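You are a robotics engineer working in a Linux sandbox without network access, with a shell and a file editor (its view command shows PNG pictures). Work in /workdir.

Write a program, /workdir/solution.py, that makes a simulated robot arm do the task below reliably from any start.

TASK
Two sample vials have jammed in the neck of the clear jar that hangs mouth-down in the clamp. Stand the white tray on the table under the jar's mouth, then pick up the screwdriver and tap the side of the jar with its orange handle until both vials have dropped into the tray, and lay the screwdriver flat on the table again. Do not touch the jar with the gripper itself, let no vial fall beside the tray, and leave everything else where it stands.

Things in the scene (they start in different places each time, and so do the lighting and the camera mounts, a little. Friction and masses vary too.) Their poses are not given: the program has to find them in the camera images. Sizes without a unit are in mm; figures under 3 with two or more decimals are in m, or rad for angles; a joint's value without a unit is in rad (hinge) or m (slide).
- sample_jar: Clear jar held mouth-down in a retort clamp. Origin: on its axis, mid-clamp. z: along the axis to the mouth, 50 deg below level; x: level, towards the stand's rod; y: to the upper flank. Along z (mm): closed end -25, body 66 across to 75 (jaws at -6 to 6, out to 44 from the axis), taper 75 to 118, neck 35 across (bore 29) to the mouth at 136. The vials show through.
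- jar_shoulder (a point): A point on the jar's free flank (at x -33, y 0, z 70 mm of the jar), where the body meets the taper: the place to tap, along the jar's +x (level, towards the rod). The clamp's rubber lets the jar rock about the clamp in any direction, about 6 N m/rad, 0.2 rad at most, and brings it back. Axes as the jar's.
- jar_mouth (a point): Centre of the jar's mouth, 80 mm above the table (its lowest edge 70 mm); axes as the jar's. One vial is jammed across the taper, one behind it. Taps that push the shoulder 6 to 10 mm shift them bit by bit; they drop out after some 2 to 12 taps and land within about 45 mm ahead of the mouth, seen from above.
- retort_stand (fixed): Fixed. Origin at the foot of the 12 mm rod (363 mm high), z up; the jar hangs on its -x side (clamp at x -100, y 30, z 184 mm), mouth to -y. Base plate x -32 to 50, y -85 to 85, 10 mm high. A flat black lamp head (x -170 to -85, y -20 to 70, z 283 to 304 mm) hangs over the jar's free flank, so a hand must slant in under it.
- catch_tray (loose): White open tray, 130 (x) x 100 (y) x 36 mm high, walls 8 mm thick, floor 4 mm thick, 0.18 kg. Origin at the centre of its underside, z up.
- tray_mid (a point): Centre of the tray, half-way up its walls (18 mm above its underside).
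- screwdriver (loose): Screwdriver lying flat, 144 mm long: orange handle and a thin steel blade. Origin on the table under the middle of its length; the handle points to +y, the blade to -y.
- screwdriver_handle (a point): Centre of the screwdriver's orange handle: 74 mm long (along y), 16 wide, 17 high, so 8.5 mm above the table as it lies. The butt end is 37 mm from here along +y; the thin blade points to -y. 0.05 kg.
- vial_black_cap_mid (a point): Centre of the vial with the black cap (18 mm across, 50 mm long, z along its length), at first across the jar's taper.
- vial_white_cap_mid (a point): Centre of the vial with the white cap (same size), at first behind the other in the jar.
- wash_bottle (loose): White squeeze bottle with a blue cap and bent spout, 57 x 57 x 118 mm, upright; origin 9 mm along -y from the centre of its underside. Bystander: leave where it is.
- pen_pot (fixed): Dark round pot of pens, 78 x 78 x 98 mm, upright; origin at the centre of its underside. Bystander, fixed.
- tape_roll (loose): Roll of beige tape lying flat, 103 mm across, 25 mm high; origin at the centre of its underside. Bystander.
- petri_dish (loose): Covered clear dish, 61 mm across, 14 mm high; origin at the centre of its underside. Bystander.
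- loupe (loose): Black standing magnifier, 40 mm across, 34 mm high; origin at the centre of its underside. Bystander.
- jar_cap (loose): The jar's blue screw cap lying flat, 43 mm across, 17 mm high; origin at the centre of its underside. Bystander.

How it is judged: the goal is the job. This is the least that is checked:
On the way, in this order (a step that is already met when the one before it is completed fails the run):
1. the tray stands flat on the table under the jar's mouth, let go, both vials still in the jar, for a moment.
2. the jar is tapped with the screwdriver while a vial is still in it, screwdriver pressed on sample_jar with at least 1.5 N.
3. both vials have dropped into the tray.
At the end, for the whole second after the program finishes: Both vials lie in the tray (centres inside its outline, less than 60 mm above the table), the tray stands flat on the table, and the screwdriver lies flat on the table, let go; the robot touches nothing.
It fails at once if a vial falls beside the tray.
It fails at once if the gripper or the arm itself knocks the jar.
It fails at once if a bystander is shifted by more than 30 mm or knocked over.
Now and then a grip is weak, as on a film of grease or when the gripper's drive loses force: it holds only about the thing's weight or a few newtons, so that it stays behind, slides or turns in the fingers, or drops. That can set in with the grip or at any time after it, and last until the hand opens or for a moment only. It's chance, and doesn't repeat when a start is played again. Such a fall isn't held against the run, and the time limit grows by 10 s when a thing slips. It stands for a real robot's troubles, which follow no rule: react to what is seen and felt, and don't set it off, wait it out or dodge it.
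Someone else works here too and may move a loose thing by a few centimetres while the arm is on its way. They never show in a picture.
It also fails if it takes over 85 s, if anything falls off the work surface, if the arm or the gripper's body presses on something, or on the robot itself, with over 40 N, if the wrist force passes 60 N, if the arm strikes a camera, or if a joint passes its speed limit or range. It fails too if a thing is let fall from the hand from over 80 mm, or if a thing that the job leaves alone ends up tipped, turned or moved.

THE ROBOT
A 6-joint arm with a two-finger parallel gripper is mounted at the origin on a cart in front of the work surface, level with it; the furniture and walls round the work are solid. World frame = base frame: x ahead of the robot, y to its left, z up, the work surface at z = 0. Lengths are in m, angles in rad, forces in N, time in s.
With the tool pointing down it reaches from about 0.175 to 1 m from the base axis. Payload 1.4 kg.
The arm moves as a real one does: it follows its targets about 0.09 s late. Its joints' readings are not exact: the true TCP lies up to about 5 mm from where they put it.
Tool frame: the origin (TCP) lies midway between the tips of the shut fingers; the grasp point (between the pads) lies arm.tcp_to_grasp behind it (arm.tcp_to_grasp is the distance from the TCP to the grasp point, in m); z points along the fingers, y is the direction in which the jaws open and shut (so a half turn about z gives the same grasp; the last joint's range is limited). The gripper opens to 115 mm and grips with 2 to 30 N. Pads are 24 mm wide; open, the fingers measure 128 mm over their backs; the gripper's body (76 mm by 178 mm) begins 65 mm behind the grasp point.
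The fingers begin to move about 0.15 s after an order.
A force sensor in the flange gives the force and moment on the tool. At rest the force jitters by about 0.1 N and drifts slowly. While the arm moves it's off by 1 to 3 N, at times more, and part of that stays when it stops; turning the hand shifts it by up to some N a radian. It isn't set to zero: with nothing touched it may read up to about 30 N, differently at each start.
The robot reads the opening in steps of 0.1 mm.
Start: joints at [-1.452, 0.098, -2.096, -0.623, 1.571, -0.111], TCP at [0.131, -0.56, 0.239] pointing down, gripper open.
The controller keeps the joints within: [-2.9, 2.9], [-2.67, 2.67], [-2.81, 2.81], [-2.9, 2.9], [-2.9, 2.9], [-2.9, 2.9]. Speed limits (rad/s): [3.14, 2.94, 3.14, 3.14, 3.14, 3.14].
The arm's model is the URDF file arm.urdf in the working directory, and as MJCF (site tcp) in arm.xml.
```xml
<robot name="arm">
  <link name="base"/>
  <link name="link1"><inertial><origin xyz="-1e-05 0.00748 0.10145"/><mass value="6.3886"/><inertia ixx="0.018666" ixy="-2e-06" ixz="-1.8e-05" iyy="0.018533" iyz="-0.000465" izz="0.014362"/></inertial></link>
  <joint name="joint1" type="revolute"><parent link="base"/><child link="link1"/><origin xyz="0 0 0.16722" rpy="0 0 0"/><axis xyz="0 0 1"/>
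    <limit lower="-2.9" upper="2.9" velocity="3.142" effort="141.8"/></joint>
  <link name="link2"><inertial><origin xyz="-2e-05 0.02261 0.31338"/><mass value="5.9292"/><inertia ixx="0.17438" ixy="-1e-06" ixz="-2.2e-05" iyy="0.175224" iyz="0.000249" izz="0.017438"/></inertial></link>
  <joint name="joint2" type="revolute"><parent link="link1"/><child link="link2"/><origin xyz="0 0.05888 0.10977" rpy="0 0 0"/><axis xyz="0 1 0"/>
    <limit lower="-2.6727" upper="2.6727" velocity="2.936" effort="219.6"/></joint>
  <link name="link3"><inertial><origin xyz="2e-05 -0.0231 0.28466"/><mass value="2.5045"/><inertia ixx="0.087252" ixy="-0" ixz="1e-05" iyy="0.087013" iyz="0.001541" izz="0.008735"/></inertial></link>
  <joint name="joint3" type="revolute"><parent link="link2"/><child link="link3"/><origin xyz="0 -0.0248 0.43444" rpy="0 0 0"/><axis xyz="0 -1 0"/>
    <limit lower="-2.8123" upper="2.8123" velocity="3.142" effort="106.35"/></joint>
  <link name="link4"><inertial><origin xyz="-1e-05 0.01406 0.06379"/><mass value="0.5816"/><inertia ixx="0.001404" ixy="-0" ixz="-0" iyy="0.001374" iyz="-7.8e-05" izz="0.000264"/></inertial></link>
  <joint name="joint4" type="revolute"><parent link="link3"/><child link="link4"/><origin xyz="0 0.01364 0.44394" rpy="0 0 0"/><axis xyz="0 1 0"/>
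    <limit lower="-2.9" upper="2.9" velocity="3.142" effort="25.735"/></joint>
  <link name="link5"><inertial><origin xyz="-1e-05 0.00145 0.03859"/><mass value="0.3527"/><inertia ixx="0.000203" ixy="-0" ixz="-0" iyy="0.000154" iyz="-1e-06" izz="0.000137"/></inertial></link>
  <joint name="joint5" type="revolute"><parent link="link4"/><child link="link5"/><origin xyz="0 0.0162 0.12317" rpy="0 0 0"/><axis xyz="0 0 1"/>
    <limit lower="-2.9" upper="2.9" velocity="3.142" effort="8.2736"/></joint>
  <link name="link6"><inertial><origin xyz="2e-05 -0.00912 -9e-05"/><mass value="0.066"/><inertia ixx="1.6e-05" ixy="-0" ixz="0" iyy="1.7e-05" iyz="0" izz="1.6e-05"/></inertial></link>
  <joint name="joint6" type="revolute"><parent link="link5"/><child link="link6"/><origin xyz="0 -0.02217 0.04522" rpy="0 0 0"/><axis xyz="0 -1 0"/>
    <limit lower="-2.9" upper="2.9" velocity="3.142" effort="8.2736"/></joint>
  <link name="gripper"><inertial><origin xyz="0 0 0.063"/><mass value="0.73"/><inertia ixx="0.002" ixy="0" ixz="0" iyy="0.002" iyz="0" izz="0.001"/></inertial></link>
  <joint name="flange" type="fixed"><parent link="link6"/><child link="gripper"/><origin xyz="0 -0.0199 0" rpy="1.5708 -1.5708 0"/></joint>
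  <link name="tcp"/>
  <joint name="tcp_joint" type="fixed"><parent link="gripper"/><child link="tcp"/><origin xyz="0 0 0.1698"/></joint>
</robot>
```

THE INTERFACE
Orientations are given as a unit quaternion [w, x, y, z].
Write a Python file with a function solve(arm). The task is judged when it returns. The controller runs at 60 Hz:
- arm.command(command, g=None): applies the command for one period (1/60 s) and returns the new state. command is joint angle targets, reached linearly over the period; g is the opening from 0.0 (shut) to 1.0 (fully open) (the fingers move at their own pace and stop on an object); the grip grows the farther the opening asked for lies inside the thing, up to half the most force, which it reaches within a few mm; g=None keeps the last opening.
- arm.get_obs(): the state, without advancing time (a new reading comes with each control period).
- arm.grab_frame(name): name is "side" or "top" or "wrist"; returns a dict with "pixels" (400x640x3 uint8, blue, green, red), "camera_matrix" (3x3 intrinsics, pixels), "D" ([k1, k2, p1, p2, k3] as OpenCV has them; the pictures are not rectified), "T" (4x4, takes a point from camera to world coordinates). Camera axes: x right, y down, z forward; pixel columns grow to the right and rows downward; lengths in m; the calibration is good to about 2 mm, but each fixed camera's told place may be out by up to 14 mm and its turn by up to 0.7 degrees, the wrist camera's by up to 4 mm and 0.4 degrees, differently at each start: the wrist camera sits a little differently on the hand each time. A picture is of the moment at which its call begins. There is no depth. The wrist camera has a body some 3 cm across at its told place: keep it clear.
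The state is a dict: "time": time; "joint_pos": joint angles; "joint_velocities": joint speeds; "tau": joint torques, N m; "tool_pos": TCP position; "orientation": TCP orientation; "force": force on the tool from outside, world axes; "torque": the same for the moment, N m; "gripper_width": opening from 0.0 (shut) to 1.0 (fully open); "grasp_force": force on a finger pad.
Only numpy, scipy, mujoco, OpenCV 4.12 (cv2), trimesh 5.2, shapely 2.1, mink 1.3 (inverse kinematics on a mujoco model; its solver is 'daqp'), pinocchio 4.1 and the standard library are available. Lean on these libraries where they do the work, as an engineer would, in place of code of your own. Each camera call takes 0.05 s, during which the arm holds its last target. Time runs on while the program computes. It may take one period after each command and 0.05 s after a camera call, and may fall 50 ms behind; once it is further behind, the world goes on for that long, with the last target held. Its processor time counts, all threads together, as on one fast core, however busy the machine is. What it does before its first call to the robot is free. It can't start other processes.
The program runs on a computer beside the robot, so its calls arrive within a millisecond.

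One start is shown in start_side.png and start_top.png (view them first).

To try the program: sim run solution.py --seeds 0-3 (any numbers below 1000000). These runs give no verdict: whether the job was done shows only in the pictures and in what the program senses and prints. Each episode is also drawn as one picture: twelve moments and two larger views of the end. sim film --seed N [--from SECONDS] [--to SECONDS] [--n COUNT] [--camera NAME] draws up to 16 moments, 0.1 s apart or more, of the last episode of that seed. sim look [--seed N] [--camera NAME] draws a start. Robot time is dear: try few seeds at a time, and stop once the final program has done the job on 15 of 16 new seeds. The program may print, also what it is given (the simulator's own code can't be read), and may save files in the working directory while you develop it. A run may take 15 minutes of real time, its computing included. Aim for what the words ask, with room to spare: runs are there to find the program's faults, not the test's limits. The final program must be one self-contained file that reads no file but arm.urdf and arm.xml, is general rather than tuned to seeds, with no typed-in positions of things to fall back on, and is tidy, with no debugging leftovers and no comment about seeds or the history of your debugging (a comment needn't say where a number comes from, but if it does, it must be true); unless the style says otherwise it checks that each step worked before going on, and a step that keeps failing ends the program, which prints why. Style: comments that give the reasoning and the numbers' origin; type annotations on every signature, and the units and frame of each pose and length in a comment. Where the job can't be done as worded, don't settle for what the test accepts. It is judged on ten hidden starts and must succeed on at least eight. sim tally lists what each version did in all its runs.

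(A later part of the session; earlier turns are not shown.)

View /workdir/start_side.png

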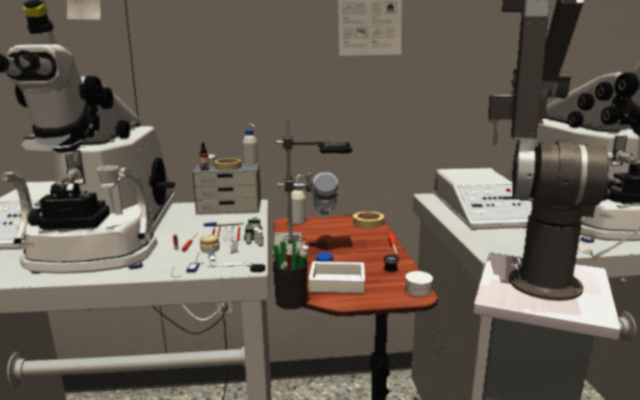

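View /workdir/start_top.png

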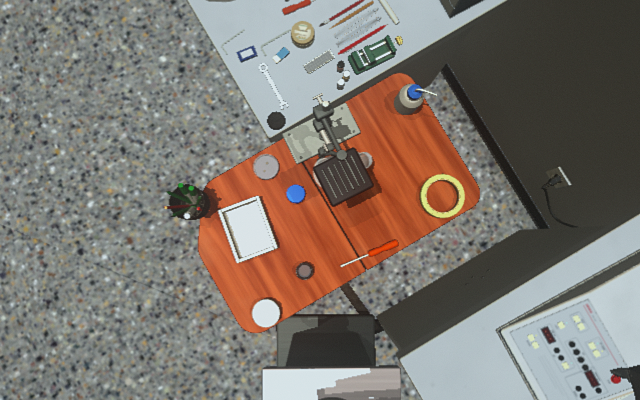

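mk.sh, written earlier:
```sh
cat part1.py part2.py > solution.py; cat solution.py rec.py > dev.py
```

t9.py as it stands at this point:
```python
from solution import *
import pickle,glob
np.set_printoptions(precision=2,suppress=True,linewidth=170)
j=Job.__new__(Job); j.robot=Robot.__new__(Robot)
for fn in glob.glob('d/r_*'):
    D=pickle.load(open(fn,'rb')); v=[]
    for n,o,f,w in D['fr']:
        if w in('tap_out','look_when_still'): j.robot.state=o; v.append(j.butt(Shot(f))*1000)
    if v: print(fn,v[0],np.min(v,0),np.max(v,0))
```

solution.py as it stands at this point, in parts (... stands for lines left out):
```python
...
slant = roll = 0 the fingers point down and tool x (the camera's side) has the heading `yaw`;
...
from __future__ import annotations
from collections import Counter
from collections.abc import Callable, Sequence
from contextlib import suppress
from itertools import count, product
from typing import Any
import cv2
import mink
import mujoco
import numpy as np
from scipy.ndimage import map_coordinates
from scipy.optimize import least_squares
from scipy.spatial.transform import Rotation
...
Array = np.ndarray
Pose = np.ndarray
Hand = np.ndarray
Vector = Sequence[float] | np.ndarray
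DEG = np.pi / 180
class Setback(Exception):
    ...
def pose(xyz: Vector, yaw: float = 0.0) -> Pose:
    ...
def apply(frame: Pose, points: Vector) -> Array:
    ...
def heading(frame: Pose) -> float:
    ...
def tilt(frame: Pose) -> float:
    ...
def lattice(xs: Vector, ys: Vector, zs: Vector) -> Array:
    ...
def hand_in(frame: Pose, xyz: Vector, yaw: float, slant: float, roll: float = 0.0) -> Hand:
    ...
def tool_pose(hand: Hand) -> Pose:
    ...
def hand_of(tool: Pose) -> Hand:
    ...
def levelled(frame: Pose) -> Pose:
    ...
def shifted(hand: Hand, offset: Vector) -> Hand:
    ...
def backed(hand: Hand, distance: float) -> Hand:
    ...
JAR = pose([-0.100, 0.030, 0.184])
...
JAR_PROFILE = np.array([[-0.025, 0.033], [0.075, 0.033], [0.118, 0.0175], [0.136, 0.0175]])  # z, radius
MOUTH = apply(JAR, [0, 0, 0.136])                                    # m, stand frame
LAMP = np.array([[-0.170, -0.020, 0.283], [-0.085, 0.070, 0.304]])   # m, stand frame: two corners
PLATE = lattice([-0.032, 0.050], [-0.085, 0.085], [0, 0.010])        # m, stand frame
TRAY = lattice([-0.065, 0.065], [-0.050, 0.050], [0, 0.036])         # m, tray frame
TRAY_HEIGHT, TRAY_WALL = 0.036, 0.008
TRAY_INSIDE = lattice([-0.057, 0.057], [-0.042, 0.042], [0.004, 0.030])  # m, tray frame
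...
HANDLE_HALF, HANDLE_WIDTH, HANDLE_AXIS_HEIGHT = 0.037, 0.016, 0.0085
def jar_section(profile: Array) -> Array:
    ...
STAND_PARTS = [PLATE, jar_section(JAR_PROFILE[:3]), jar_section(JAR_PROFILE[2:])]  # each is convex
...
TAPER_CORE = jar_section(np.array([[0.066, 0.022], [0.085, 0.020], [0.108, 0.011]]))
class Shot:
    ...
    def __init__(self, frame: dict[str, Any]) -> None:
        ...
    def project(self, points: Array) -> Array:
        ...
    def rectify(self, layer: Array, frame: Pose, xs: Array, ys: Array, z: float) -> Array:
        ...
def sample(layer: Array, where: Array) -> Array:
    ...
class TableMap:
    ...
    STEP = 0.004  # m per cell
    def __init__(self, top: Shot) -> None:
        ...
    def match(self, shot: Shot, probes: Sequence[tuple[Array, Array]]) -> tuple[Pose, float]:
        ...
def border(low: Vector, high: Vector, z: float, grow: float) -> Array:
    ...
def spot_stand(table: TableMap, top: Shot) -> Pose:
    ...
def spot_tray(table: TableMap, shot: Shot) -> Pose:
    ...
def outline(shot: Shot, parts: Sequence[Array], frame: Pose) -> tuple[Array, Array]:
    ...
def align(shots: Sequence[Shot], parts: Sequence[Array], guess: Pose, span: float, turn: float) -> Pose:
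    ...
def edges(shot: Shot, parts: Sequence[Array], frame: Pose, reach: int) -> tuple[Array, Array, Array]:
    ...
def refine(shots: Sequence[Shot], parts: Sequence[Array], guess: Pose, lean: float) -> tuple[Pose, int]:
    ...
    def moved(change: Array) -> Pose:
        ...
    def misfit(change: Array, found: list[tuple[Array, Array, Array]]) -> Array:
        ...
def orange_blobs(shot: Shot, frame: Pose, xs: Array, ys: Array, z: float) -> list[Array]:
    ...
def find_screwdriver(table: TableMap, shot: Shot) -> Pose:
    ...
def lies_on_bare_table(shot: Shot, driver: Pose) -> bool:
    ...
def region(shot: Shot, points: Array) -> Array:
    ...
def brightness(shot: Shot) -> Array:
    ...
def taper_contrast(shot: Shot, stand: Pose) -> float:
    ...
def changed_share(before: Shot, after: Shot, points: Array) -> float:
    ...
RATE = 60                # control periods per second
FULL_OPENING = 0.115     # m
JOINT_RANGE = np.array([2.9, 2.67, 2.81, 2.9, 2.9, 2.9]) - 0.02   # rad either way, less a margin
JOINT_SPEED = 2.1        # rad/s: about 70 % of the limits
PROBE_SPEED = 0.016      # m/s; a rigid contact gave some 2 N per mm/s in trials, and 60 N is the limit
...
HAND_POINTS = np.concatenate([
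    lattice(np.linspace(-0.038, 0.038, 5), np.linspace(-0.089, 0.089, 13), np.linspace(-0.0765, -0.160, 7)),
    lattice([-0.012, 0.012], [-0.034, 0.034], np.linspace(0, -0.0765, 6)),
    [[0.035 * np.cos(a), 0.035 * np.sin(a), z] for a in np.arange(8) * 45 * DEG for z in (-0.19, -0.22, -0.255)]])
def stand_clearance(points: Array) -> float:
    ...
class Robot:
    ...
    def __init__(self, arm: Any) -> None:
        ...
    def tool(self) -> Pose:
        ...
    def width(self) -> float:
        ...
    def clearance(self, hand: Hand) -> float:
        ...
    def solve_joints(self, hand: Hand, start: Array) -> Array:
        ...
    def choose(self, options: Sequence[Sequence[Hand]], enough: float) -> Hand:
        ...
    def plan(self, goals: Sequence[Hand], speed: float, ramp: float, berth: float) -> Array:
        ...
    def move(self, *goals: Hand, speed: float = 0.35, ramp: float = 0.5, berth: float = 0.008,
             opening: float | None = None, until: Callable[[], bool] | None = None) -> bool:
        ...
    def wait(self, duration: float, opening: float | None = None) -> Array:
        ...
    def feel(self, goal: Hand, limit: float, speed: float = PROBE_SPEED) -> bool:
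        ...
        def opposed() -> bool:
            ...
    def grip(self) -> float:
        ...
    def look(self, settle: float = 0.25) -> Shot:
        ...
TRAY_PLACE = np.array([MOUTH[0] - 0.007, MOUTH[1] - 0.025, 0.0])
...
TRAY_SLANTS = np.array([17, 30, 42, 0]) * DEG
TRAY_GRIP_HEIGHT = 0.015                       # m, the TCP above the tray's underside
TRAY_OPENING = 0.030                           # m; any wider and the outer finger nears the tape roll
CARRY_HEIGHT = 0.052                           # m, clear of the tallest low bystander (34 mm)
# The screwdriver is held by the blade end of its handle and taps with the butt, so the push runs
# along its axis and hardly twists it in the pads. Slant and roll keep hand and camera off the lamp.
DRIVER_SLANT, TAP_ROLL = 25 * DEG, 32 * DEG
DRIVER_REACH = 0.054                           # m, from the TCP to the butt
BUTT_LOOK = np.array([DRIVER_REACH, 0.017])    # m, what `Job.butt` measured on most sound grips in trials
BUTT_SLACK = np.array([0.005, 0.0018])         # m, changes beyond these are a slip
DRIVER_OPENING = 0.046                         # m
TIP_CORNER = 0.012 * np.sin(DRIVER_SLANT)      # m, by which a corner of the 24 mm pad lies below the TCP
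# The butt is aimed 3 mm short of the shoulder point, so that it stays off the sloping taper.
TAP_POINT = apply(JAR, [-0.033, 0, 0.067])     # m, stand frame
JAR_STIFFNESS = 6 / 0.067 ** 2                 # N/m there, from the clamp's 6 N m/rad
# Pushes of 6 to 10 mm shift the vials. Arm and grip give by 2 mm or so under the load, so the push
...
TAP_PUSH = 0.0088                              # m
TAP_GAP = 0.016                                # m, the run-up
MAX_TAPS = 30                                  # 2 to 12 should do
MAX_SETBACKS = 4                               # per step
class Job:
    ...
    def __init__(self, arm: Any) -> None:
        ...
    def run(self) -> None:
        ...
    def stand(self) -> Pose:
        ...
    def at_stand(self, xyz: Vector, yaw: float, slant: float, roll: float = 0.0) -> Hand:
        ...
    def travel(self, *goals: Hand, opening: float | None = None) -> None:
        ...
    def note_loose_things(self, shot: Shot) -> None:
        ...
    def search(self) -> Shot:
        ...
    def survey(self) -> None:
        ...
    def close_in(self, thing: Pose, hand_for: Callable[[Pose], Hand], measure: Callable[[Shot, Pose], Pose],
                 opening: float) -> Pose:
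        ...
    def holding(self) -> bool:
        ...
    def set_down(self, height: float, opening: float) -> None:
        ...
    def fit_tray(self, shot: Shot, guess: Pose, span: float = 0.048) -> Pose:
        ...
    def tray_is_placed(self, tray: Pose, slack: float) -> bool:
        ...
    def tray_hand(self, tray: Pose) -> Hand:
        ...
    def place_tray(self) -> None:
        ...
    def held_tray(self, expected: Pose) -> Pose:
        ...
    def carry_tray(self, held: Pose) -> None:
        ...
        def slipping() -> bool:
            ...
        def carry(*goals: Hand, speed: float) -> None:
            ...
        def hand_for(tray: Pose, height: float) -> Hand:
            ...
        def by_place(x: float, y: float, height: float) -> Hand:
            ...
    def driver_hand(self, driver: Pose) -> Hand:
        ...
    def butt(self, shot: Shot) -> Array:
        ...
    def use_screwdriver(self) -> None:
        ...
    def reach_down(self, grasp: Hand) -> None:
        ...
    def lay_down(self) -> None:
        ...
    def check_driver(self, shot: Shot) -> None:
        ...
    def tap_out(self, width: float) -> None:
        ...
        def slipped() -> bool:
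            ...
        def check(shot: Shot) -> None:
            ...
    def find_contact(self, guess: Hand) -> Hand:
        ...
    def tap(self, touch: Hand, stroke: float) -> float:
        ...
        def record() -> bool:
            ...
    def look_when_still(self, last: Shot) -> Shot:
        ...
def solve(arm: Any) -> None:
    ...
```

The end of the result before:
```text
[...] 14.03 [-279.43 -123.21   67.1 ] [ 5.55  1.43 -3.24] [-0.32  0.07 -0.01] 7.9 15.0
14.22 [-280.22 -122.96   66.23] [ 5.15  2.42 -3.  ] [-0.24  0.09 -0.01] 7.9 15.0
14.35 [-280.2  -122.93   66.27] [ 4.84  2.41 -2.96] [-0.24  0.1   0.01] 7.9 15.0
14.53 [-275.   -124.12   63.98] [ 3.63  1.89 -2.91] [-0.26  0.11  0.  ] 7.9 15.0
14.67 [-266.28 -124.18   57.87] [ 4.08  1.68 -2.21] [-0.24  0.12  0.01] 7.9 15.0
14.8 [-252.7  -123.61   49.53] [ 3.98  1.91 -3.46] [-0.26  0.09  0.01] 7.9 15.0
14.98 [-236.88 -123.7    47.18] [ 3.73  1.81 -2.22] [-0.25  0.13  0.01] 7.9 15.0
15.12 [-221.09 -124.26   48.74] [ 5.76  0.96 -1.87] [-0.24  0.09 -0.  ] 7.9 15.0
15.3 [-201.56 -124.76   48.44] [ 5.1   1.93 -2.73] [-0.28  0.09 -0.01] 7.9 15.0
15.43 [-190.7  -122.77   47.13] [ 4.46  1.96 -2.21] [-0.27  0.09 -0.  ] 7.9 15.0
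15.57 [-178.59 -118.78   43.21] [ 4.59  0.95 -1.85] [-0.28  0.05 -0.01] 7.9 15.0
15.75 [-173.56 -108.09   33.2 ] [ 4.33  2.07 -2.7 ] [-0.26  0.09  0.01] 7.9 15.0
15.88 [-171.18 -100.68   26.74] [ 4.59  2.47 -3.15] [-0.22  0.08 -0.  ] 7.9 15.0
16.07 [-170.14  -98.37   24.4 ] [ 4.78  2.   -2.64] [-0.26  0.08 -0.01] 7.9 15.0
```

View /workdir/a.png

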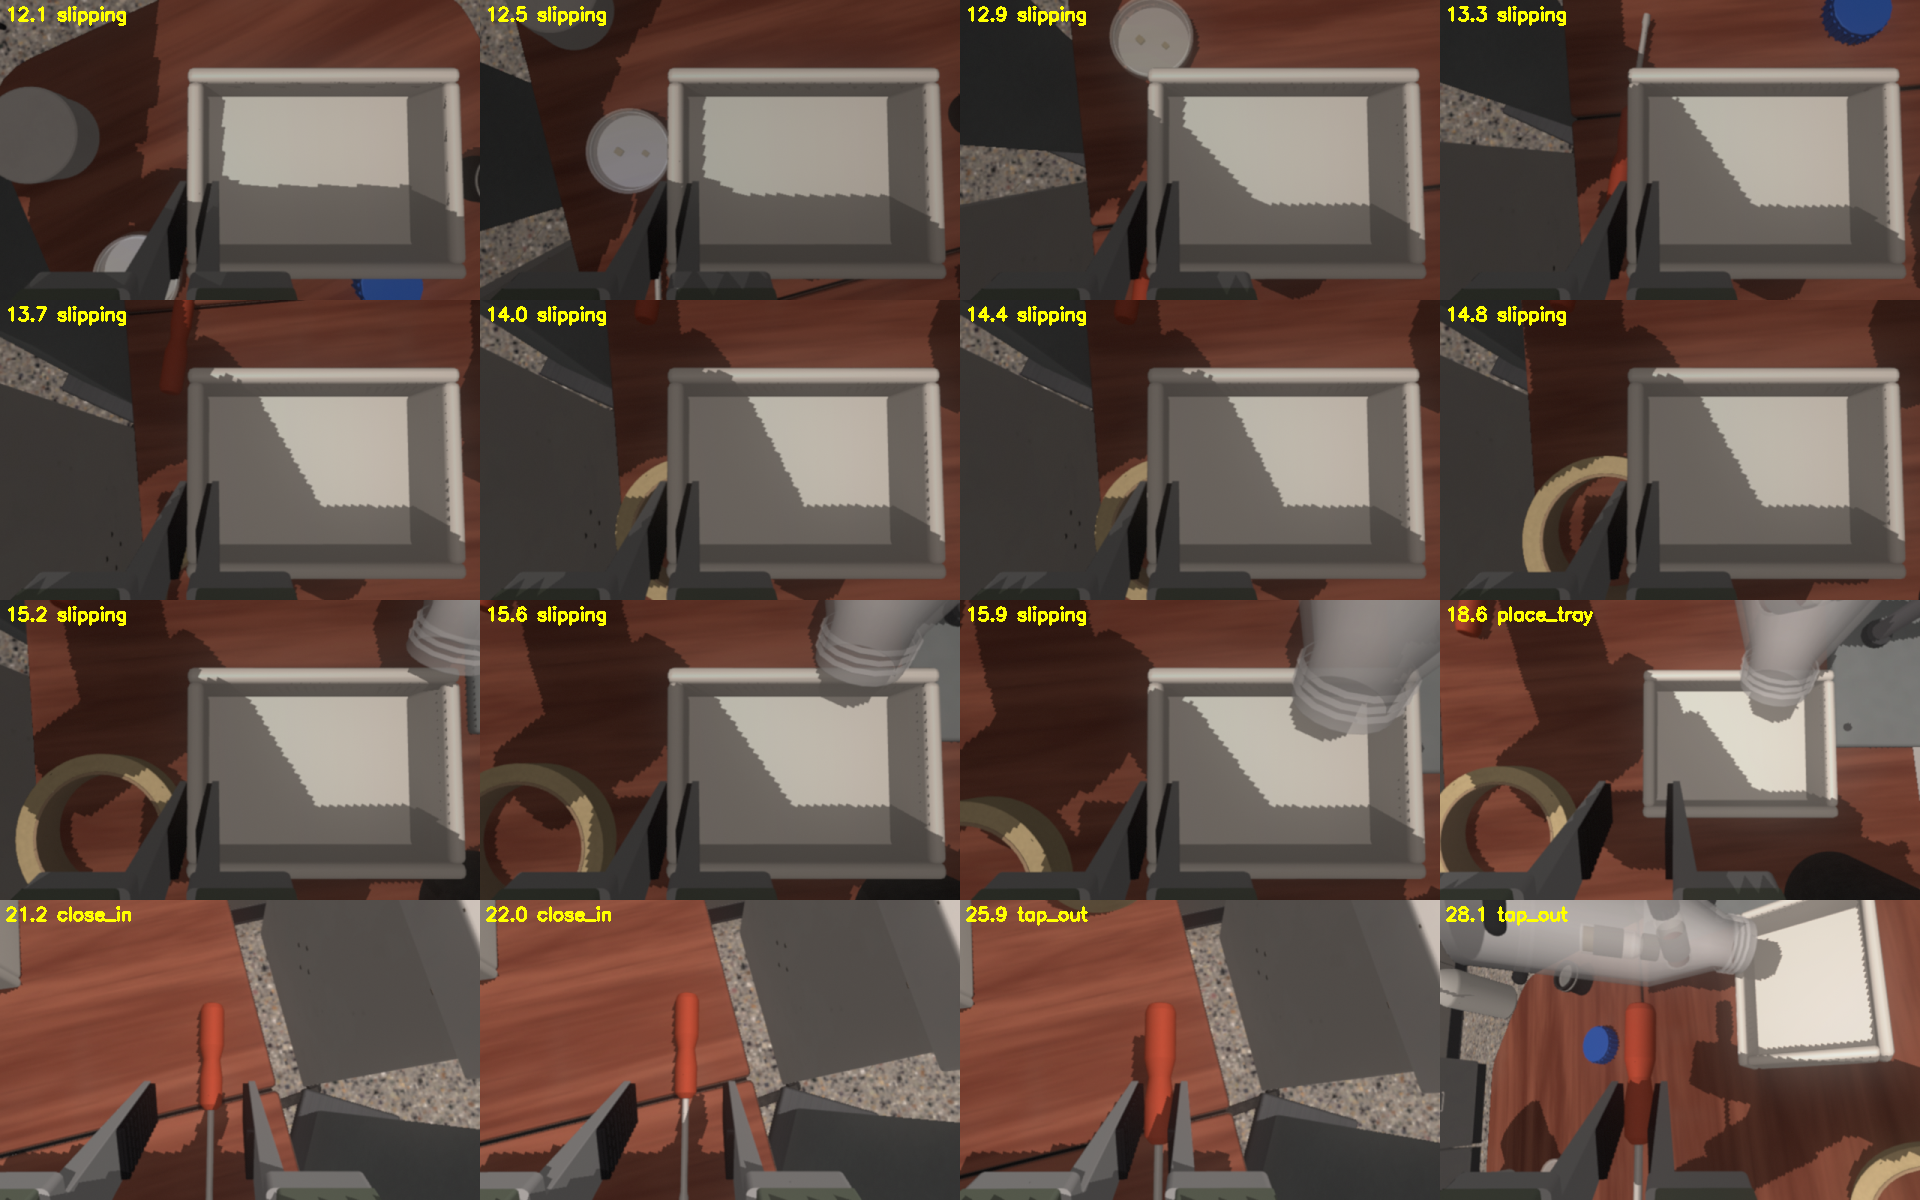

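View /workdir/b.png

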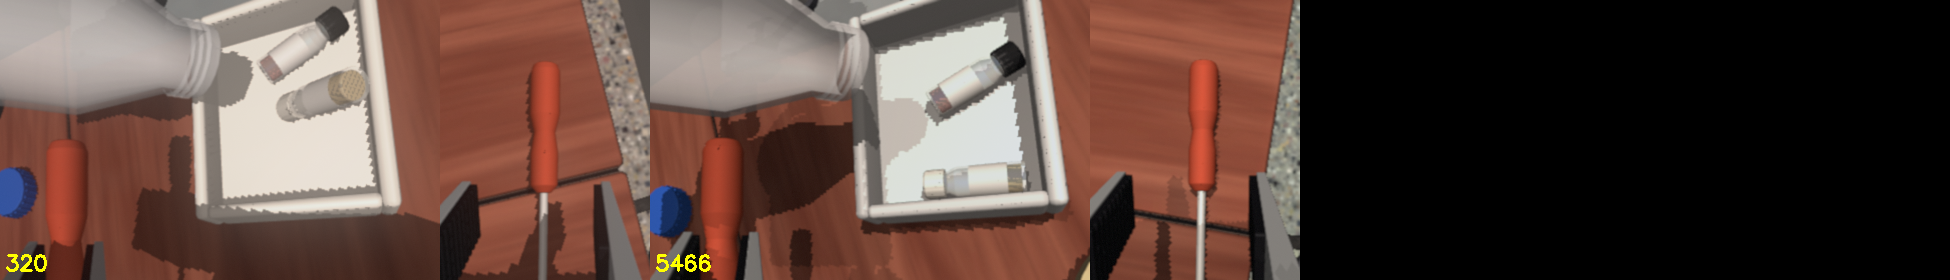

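```bash
cd /workdir; md5sum solution.py; sim run solution.py --seeds 2000-2003 | tee f1.txt; sim run solution.py --seeds 2004-2007 | tee f2.txt
```

```text
d6126d0ceb5f42c2b655a0bc5e702274  solution.py
seed 2000: ran (79.33 s, 0.17 s of it while the program computed)
  peaks (forces smoothed over 0.04 s; joint_speed as a share of its limit): {'wrist_N': 16.82, 'joint_speed': 0.66}; upsets: ['catch_tray was moved 18 mm at 4.8 s']
  printed:
    Setback at 34 s: the screwdriver slipped in the fingers.
    Setback at 49 s: the screwdriver slipped in the fingers.
    Setback at 63 s: the screwdriver slipped in the fingers.
    Giving up: the screwdriver slipped in the fingers.
seed 2001: ran (49.24 s, 0.19 s of it while the program computed)
  peaks (forces smoothed over 0.04 s; joint_speed as a share of its limit): {'wrist_N': 20.03, 'joint_speed': 0.67}
  printed:
    Done after 10 taps: the jar is empty, the tray filled and the screwdriver laid down.
seed 2002: ran (43.16 s, 0.23 s of it while the program computed)
  peaks (forces smoothed over 0.04 s; joint_speed as a share of its limit): {'wrist_N': 13.08, 'joint_speed': 0.66}
  printed:
    Done after 6 taps: the jar is empty, the tray filled and the screwdriver laid down.
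seed 2003: ran (49.26 s, 0.17 s of it while the program computed)
  peaks (forces smoothed over 0.04 s; joint_speed as a share of its limit): {'wrist_N': 20.69, 'joint_speed': 0.67}
  printed:
    Done after 11 taps: the jar is empty, the tray filled and the screwdriver laid down.
seed 2000 drawn, picture: /workdir/pics/film_33_2000.png
seed 2001 drawn, picture: /workdir/pics/film_33_2001.png
seed 2002 drawn, picture: /workdir/pics/film_33_2002.png
seed 2003 drawn, picture: /workdir/pics/film_33_2003.png
4 run
seed 2004: ran (44.32 s, 0.32 s of it while the program computed)
  peaks (forces smoothed over 0.04 s; joint_speed as a share of its limit): {'wrist_N': 20.96, 'joint_speed': 0.66}; upsets: ['catch_tray was moved 35 mm at 5.3 s']
  printed:
    Done after 6 taps: the jar is empty, the tray filled and the screwdriver laid down.
seed 2005: ran (48.78 s, 0.23 s of it while the program computed)
  peaks (forces smoothed over 0.04 s; joint_speed as a share of its limit): {'wrist_N': 20.32, 'joint_speed': 0.67}; upsets: ['catch_tray was moved 27 mm at 5.7 s']
  printed:
    Done after 9 taps: the jar is empty, the tray filled and the screwdriver laid down.
seed 2006: ran (43.4 s, 0.25 s of it while the program computed)
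  peaks (forces smoothed over 0.04 s; joint_speed as a share of its limit): {'wrist_N': 14.27, 'joint_speed': 0.66}; upsets: ['catch_tray was moved 24 mm at 5.0 s']
  printed:
    Done after 5 taps: the jar is empty, the tray filled and the screwdriver laid down.
seed 2007: ran (55.62 s, 0.22 s of it while the program computed)
  peaks (forces smoothed over 0.04 s; joint_speed as a share of its limit): {'wrist_N': 17.87, 'joint_speed': 0.66}; upsets: ['catch_tray was moved 34 mm at 5.0 s']
  printed:
    Setback at 12 s: the tray slipped in the fingers.
    Done after 10 taps: the jar is empty, the tray filled and the screwdriver laid down.
seed 2004 drawn, picture: /workdir/pics/film_37_2004.png
seed 2005 drawn, picture: /workdir/pics/film_37_2005.png
seed 2006 drawn, picture: /workdir/pics/film_37_2006.png
seed 2007 drawn, picture: /workdir/pics/film_37_2007.png
4 run
```

```bash
cd /workdir; sim film --seed 2000 --from 25.5 --to 29.5 --n 12 --camera wrist
```

```text
picture: /workdir/pics/part_1_2000.png
```

View /workdir/pics/part_1_2000.png

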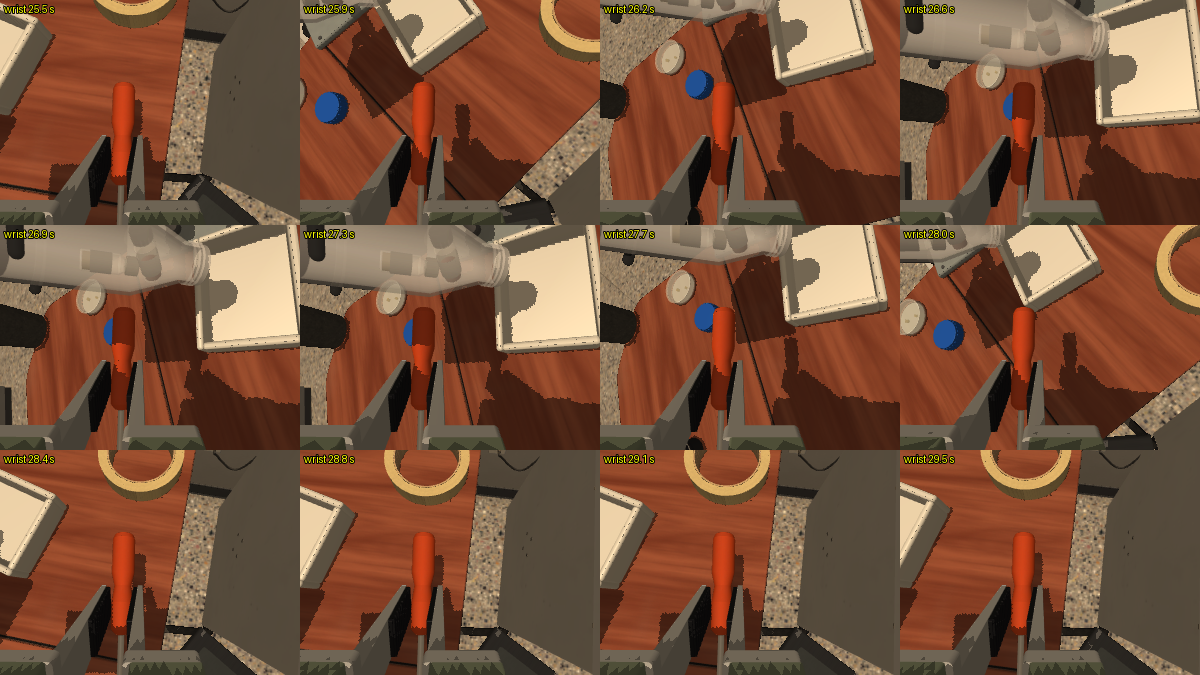

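```bash
cd /workdir; python - <<'E'
s=open('part2.py').read()
s=s.replace("BUTT_SLACK = np.array([0.005, 0.0018])         # m, changes beyond these are a slip","""# A shaded handle looks 2 mm or so smaller when something bright lies behind it; more is a slip.
BUTT_SLACK = np.array([0.005, 0.004])          # m""")
open('part2.py','w').write(s)
E
sh mk.sh; sim run dev.py --seeds 2000; python t9.py
cat > t11.py <<'E'
# margins of the perception thresholds on all recordings
from solution import *
import pickle,glob
j=Job.__new__(Job); r=j.robot=Robot.__new__(Robot)
for fn in sorted(glob.glob('d/r_[0-9]*')):
    D=pickle.load(open(fn,'rb')); S=D['stand']; F=D['fr']; tm=TableMap(Shot(F[1][2]))
    sv=[Shot(f[2]) for f in F if f[3]=='survey']; n=refine(sv,STAND_PARTS,S,.001)[1]
    L=[Shot(f[2]) for f in F if f[3]=='look_when_still']
    if not L: continue
    c=[taper_contrast(s,S) for s in L]; T,m=refine([L[-1]],[TRAY],S@pose(TRAY_PLACE),.03); loc=np.linalg.inv(S)@T
    sh=Shot(F[-1][2]); d=find_screwdriver(tm,sh); b=sh.rectify(sh.table,d,np.arange(-0.065,HANDLE_HALF,0.003),np.array([-0.013,0.013]),-0.004).mean()
    H=[f for f in F if f[3]=='slipping']; h0=[f for f in F if f[3]=='held_tray']
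    print(fn,'stand',n,'tray',m,'off %.1f tilt %.1f'%(np.linalg.norm(loc[:2,3]-TRAY_PLACE[:2])*1000,tilt(loc)/DEG),'empty %.3f full %.3f'%(c[-1],min([x for x in c if x>c[-1]+.004] or [0])),'bare %.2f'%b)
E
python t11.py
```

```text
seed 2000: ran (79.22 s, 0.27 s of it while the program computed)
  peaks (forces smoothed over 0.04 s; joint_speed as a share of its limit): {'wrist_N': 18.24, 'joint_speed': 0.66}; upsets: ['catch_tray was moved 18 mm at 4.8 s']
  printed:
    tag 3016
    Setback at 34 s: the screwdriver slipped in the fingers.
    Setback at 48 s: the screwdriver slipped in the fingers.
    Setback at 63 s: the screwdriver slipped in the fingers.
    Giving up: the screwdriver slipped in the fingers.
    survey@0.0 place_tray@4.1 carry_tray@9.7 set_down@15.6 use_screwdriver@18.1 tap_out@24.9 lay_down@26.9 set_down@28.6 use_screwdriver@33.8 tap_out@39.2 lay_down@41.2 set_down@42.8 use_screwdriver@48.5 tap_out@53.9 lay_down@55.9 set_down@57.5 use_screwdriver@63.1 tap_out@68.5 lay_down@70.5 set_down@72.2
seed 2000 drawn, picture: /workdir/pics/film_38_2000.png
1 run
d/r_6443.pkl [53.5 17. ] [52.5 16.4] [53.5 17. ]
d/r_5856.pkl [53.5 16.5] [52.68 16.  ] [53.5 16.5]
d/r_4508.pkl [54.  16.6] [52.  16.6] [54.  17.7]
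d/r_2581.pkl [54.   17.25] [53.5 17. ] [54.   17.25]
d/r_5466.pkl [54. 17.] [53.5 17. ] [54.   17.68]
d/r_9343.pkl [53.5 17. ] [53.   16.42] [53.5 17. ]
d/r_54.pkl [54.5 17.5] [53.5  17.32] [54.5  17.77]
d/r_4602.pkl [54.   16.95] [52.5  16.95] [54.   17.68]
d/r_7911.pkl [54.   17.05] [53.5 16.5] [54.   17.07]
d/r_635.pkl [54.  16.5] [52.5 16.1] [54.  16.5]
d/r_2044.pkl [50.  16.5] [49.5  16.23] [50.  16.5]
d/r_1778.pkl [54.   17.22] [53. 17.] [54.   17.22]
d/r_4839.pkl [54.5  17.15] [54.   17.15] [54.5 17.5]
d/r_3016.pkl [51.   15.75] [36.5  15.05] [54.   16.95]
d/r_4856.pkl [54.   16.93] [53.   16.48] [54.   16.93]
d/r_a785.pkl [54.5 17. ] [53.   16.25] [54.5 17. ]
d/r_785.pkl [54.5 17. ] [53.   16.25] [54.5 17. ]
d/r_5031.pkl [54.   17.05] [52.5 16.5] [54.   17.05]
d/r_a2581.pkl [54.   17.25] [53.5 17. ] [54.   17.25]
d/r_320.pkl [54.   16.97] [52.5  16.53] [54.  17.5]
d/r_1778.pkl stand 118 tray 78 off 6.8 tilt 0.7 empty 0.018 full 0.076 bare 0.97
d/r_2044.pkl stand 125 tray 72 off 7.0 tilt 0.8 empty 0.014 full 0.062 bare 0.97
d/r_320.pkl stand 142 tray 53 off 2.6 tilt 0.8 empty 0.011 full 0.030 bare 0.99
d/r_4508.pkl stand 130 tray 75 off 0.9 tilt 0.5 empty 0.017 full 0.039 bare 1.00
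d/r_4839.pkl stand 142 tray 75 off 4.3 tilt 1.0 empty 0.015 full 0.068 bare 0.97
d/r_4856.pkl stand 129 tray 74 off 1.0 tilt 1.5 empty 0.014 full 0.079 bare 0.99
d/r_54.pkl stand 161 tray 74 off 1.5 tilt 0.8 empty 0.012 full 0.067 bare 0.97
d/r_5466.pkl stand 122 tray 78 off 8.5 tilt 0.9 empty 0.020 full 0.083 bare 0.97
d/r_5856.pkl stand 128 tray 72 off 6.6 tilt 0.4 empty 0.015 full 0.069 bare 1.00
d/r_635.pkl stand 155 tray 72 off 4.3 tilt 0.4 empty 0.016 full 0.066 bare 1.00
d/r_7911.pkl stand 133 tray 76 off 1.4 tilt 0.7 empty 0.018 full 0.071 bare 0.98
d/r_9343.pkl stand 125 tray 73 off 0.1 tilt 0.4 empty 0.013 full 0.046 bare 0.99
```

```bash
cd /workdir; cat > t12.py <<'E'
from solution import *
import pickle,glob
rows=[]
for fn in sorted(glob.glob('d/r_[0-9]*')):
    D=pickle.load(open(fn,'rb')); F=[f for f in D['fr'] if f[3]=='tap_out'][:2]; out=[]
    for f in F:
        sh=Shot(f[2]); c=cv2.GaussianBlur(sh.pixels.astype('f4'),(0,0),.7)+2; ratio=c[...,1]/c[...,2]
        counts,bins=np.histogram(ratio[::2,::2],np.arange(.25,.72,.02)); m=bins[np.convolve(counts,[1,2,1],'same').argmax()]+.01
        T=np.eye(4);T[:3,3]=f[1]['tool_pos'];T[:3,:3]=Rotation.from_quat(np.roll(f[1]['orientation'],-1)).as_matrix()
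        H=T@np.linalg.inv(tool_pose(np.array([0,0,0,0,DRIVER_SLANT,0]))); u,v=np.rint(sh.project(apply(H,[[.042,0,.002]]))[0]).astype(int)
        h=c[v-4:v+4,u-4:u+4].mean((0,1)); tb=ratio[(ratio>m*.86)&(ratio<m*1.2)]
        out.append('m %.2f h %s tone %.2f tbl1%% %.2f'%(m,h.round(),h[1]/h[2]/m,np.percentile(tb,1)/m))
        if '3016' in fn: rows.append(np.hstack([sh.pixels,cv2.applyColorMap(np.clip((ratio/m-.5)*255,0,255).astype('u1'),cv2.COLORMAP_TURBO),cv2.cvtColor((sh.orange*255).astype('u1'),8)]))
    print(fn,*out,sep=' | ')
cv2.imwrite('a.png',np.vstack(rows))
E
python t12.py
```

View /workdir/a.png

```text
d/r_1778.pkl | m 0.56 h [ 64.  91. 218.] tone 0.75 tbl1% 0.96 | m 0.58 h [ 66.  94. 223.] tone 0.73 tbl1% 0.93
d/r_2044.pkl | m 0.58 h [ 65.  92. 214.] tone 0.74 tbl1% 0.94 | m 0.58 h [ 49.  71. 167.] tone 0.73 tbl1% 0.93
d/r_2581.pkl | m 0.58 h [ 61.  87. 201.] tone 0.74 tbl1% 0.95 | m 0.58 h [29. 41. 94.] tone 0.75 tbl1% 0.94
d/r_3016.pkl | m 0.56 h [ 59.  82. 191.] tone 0.77 tbl1% 0.94 | m 0.56 h [ 49.  56. 106.] tone 0.95 tbl1% 0.94
d/r_320.pkl | m 0.56 h [ 56.  78. 186.] tone 0.75 tbl1% 0.94 | m 0.56 h [ 53.  72. 171.] tone 0.75 tbl1% 0.94
d/r_4508.pkl | m 0.56 h [ 66.  94. 226.] tone 0.74 tbl1% 0.94 | m 0.56 h [ 47.  68. 166.] tone 0.73 tbl1% 0.93
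d/r_4602.pkl | m 0.56 h [ 56.  80. 192.] tone 0.74 tbl1% 0.93 | m 0.56 h [ 50.  71. 171.] tone 0.74 tbl1% 0.92
d/r_4839.pkl | m 0.58 h [ 70.  99. 227.] tone 0.75 tbl1% 0.94 | m 0.58 h [ 56.  80. 189.] tone 0.73 tbl1% 0.92
d/r_4856.pkl | m 0.56 h [ 64.  91. 218.] tone 0.75 tbl1% 0.94 | m 0.56 h [ 37.  52. 118.] tone 0.78 tbl1% 0.94
d/r_5031.pkl | m 0.54 h [ 69. 100. 228.] tone 0.81 tbl1% 0.95 | m 0.54 h [ 38.  54. 136.] tone 0.74 tbl1% 0.93
d/r_54.pkl | m 0.56 h [ 52.  74. 181.] tone 0.73 tbl1% 0.94 | m 0.56 h [ 46.  66. 164.] tone 0.72 tbl1% 0.91
d/r_5466.pkl | m 0.56 h [ 58.  83. 203.] tone 0.73 tbl1% 0.94 | m 0.56 h [ 48.  69. 170.] tone 0.73 tbl1% 0.93
d/r_5856.pkl | m 0.58 h [ 59.  83. 195.] tone 0.73 tbl1% 0.94 | m 0.58 h [29. 42. 96.] tone 0.75 tbl1% 0.93
d/r_635.pkl | m 0.58 h [ 70.  99. 225.] tone 0.76 tbl1% 0.95 | m 0.58 h [ 43.  59. 131.] tone 0.78 tbl1% 0.94
d/r_6443.pkl | m 0.56 h [ 44.  62. 149.] tone 0.75 tbl1% 0.96 | m 0.56 h [ 38.  54. 129.] tone 0.74 tbl1% 0.94
d/r_785.pkl | m 0.58 h [ 65.  92. 215.] tone 0.74 tbl1% 0.95 | m 0.58 h [ 31.  45. 102.] tone 0.76 tbl1% 0.93
d/r_7911.pkl | m 0.58 h [ 63.  90. 213.] tone 0.73 tbl1% 0.93 | m 0.56 h [ 54.  77. 184.] tone 0.75 tbl1% 0.94
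d/r_9343.pkl | m 0.58 h [ 57.  81. 187.] tone 0.75 tbl1% 0.94 | m 0.60 h [ 54.  73. 163.] tone 0.75 tbl1% 0.92
```

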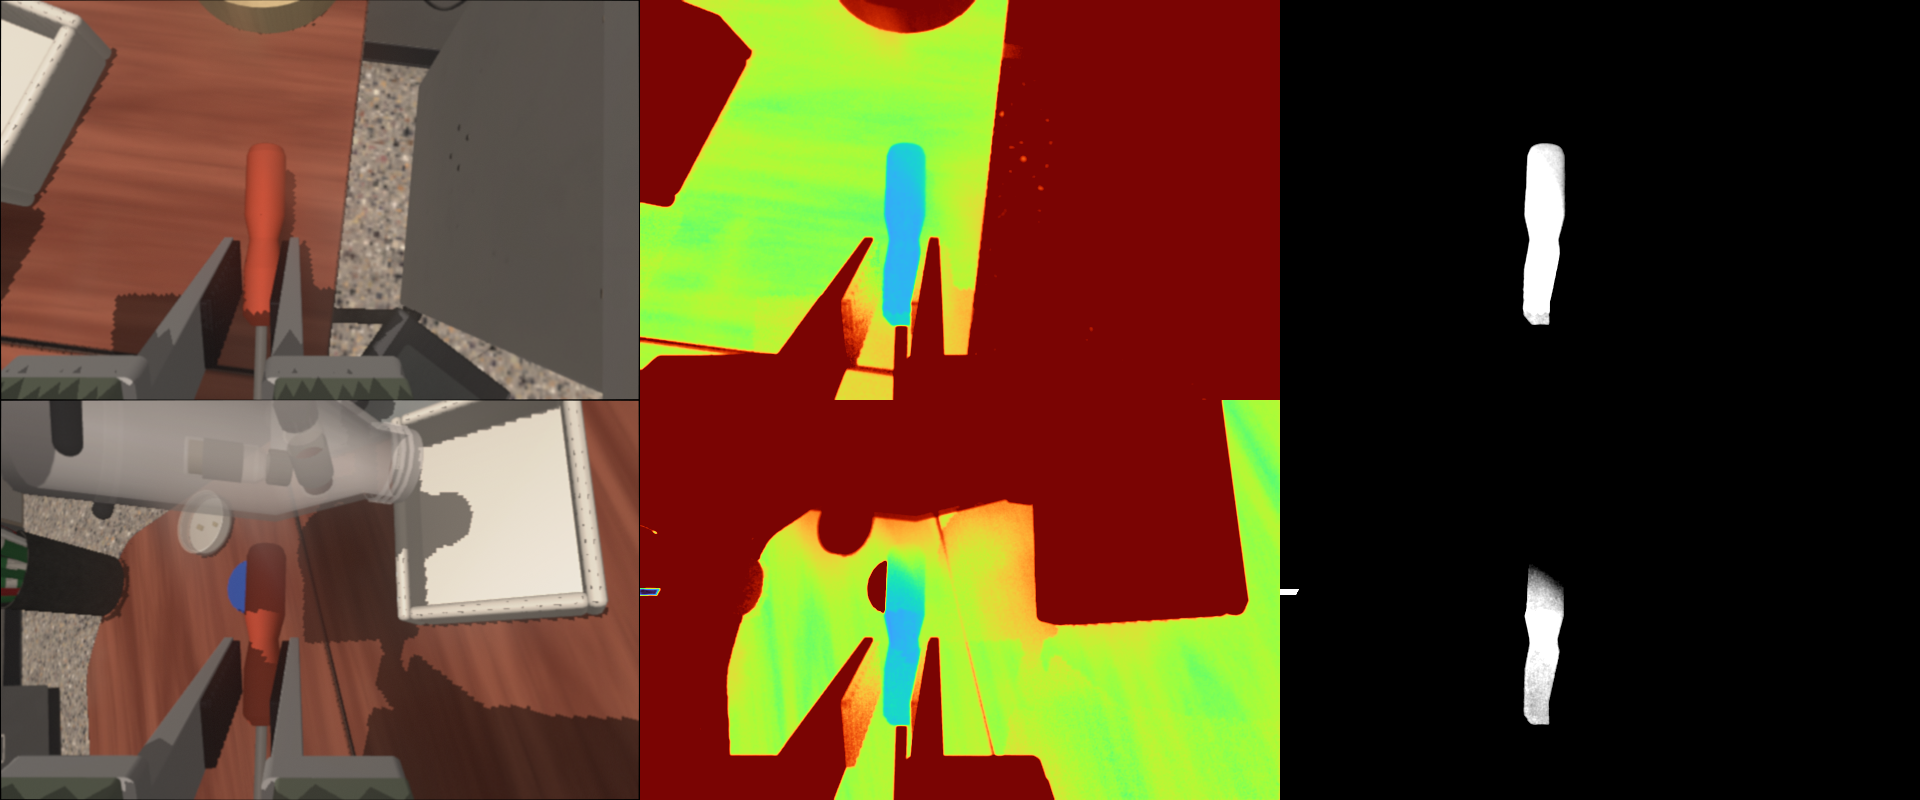

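```bash
cd /workdir; cat > t13.py <<'E'
from solution import *
import pickle,glob
rows=[]
def cm(x,a,b): return cv2.applyColorMap(np.clip((x-a)/(b-a)*255,0,255).astype('u1'),cv2.COLORMAP_TURBO)
for t,w,i in (('3016','tap_out',1),('3016','close_in',3),('3016','survey',1),('320','tap_out',1),('5031','tap_out',0),('7911','tap_out',1)):
    D=pickle.load(open(f'd/r_{t}.pkl','rb')); f=[f for f in D['fr'] if f[3]==w][i]
    c=cv2.GaussianBlur(f[2]['pixels'].astype('f4'),(0,0),1.)+2; B,G,R=cv2.split(c); ratio=G/R
    counts,bins=np.histogram(ratio[::2,::2],np.arange(.25,.72,.02)); m=bins[np.convolve(counts,[1,2,1],'same').argmax()]+.01
    rows.append(cv2.resize(np.hstack([f[2]['pixels'],cm((G-B)/np.maximum(R-B,10),0,.5),cm((G-m*R)/(1-m),-40,60)]),None,fx=.85,fy=.85))
cv2.imwrite('a.png',np.vstack(rows))
E
python t13.py
```

View /workdir/a.png

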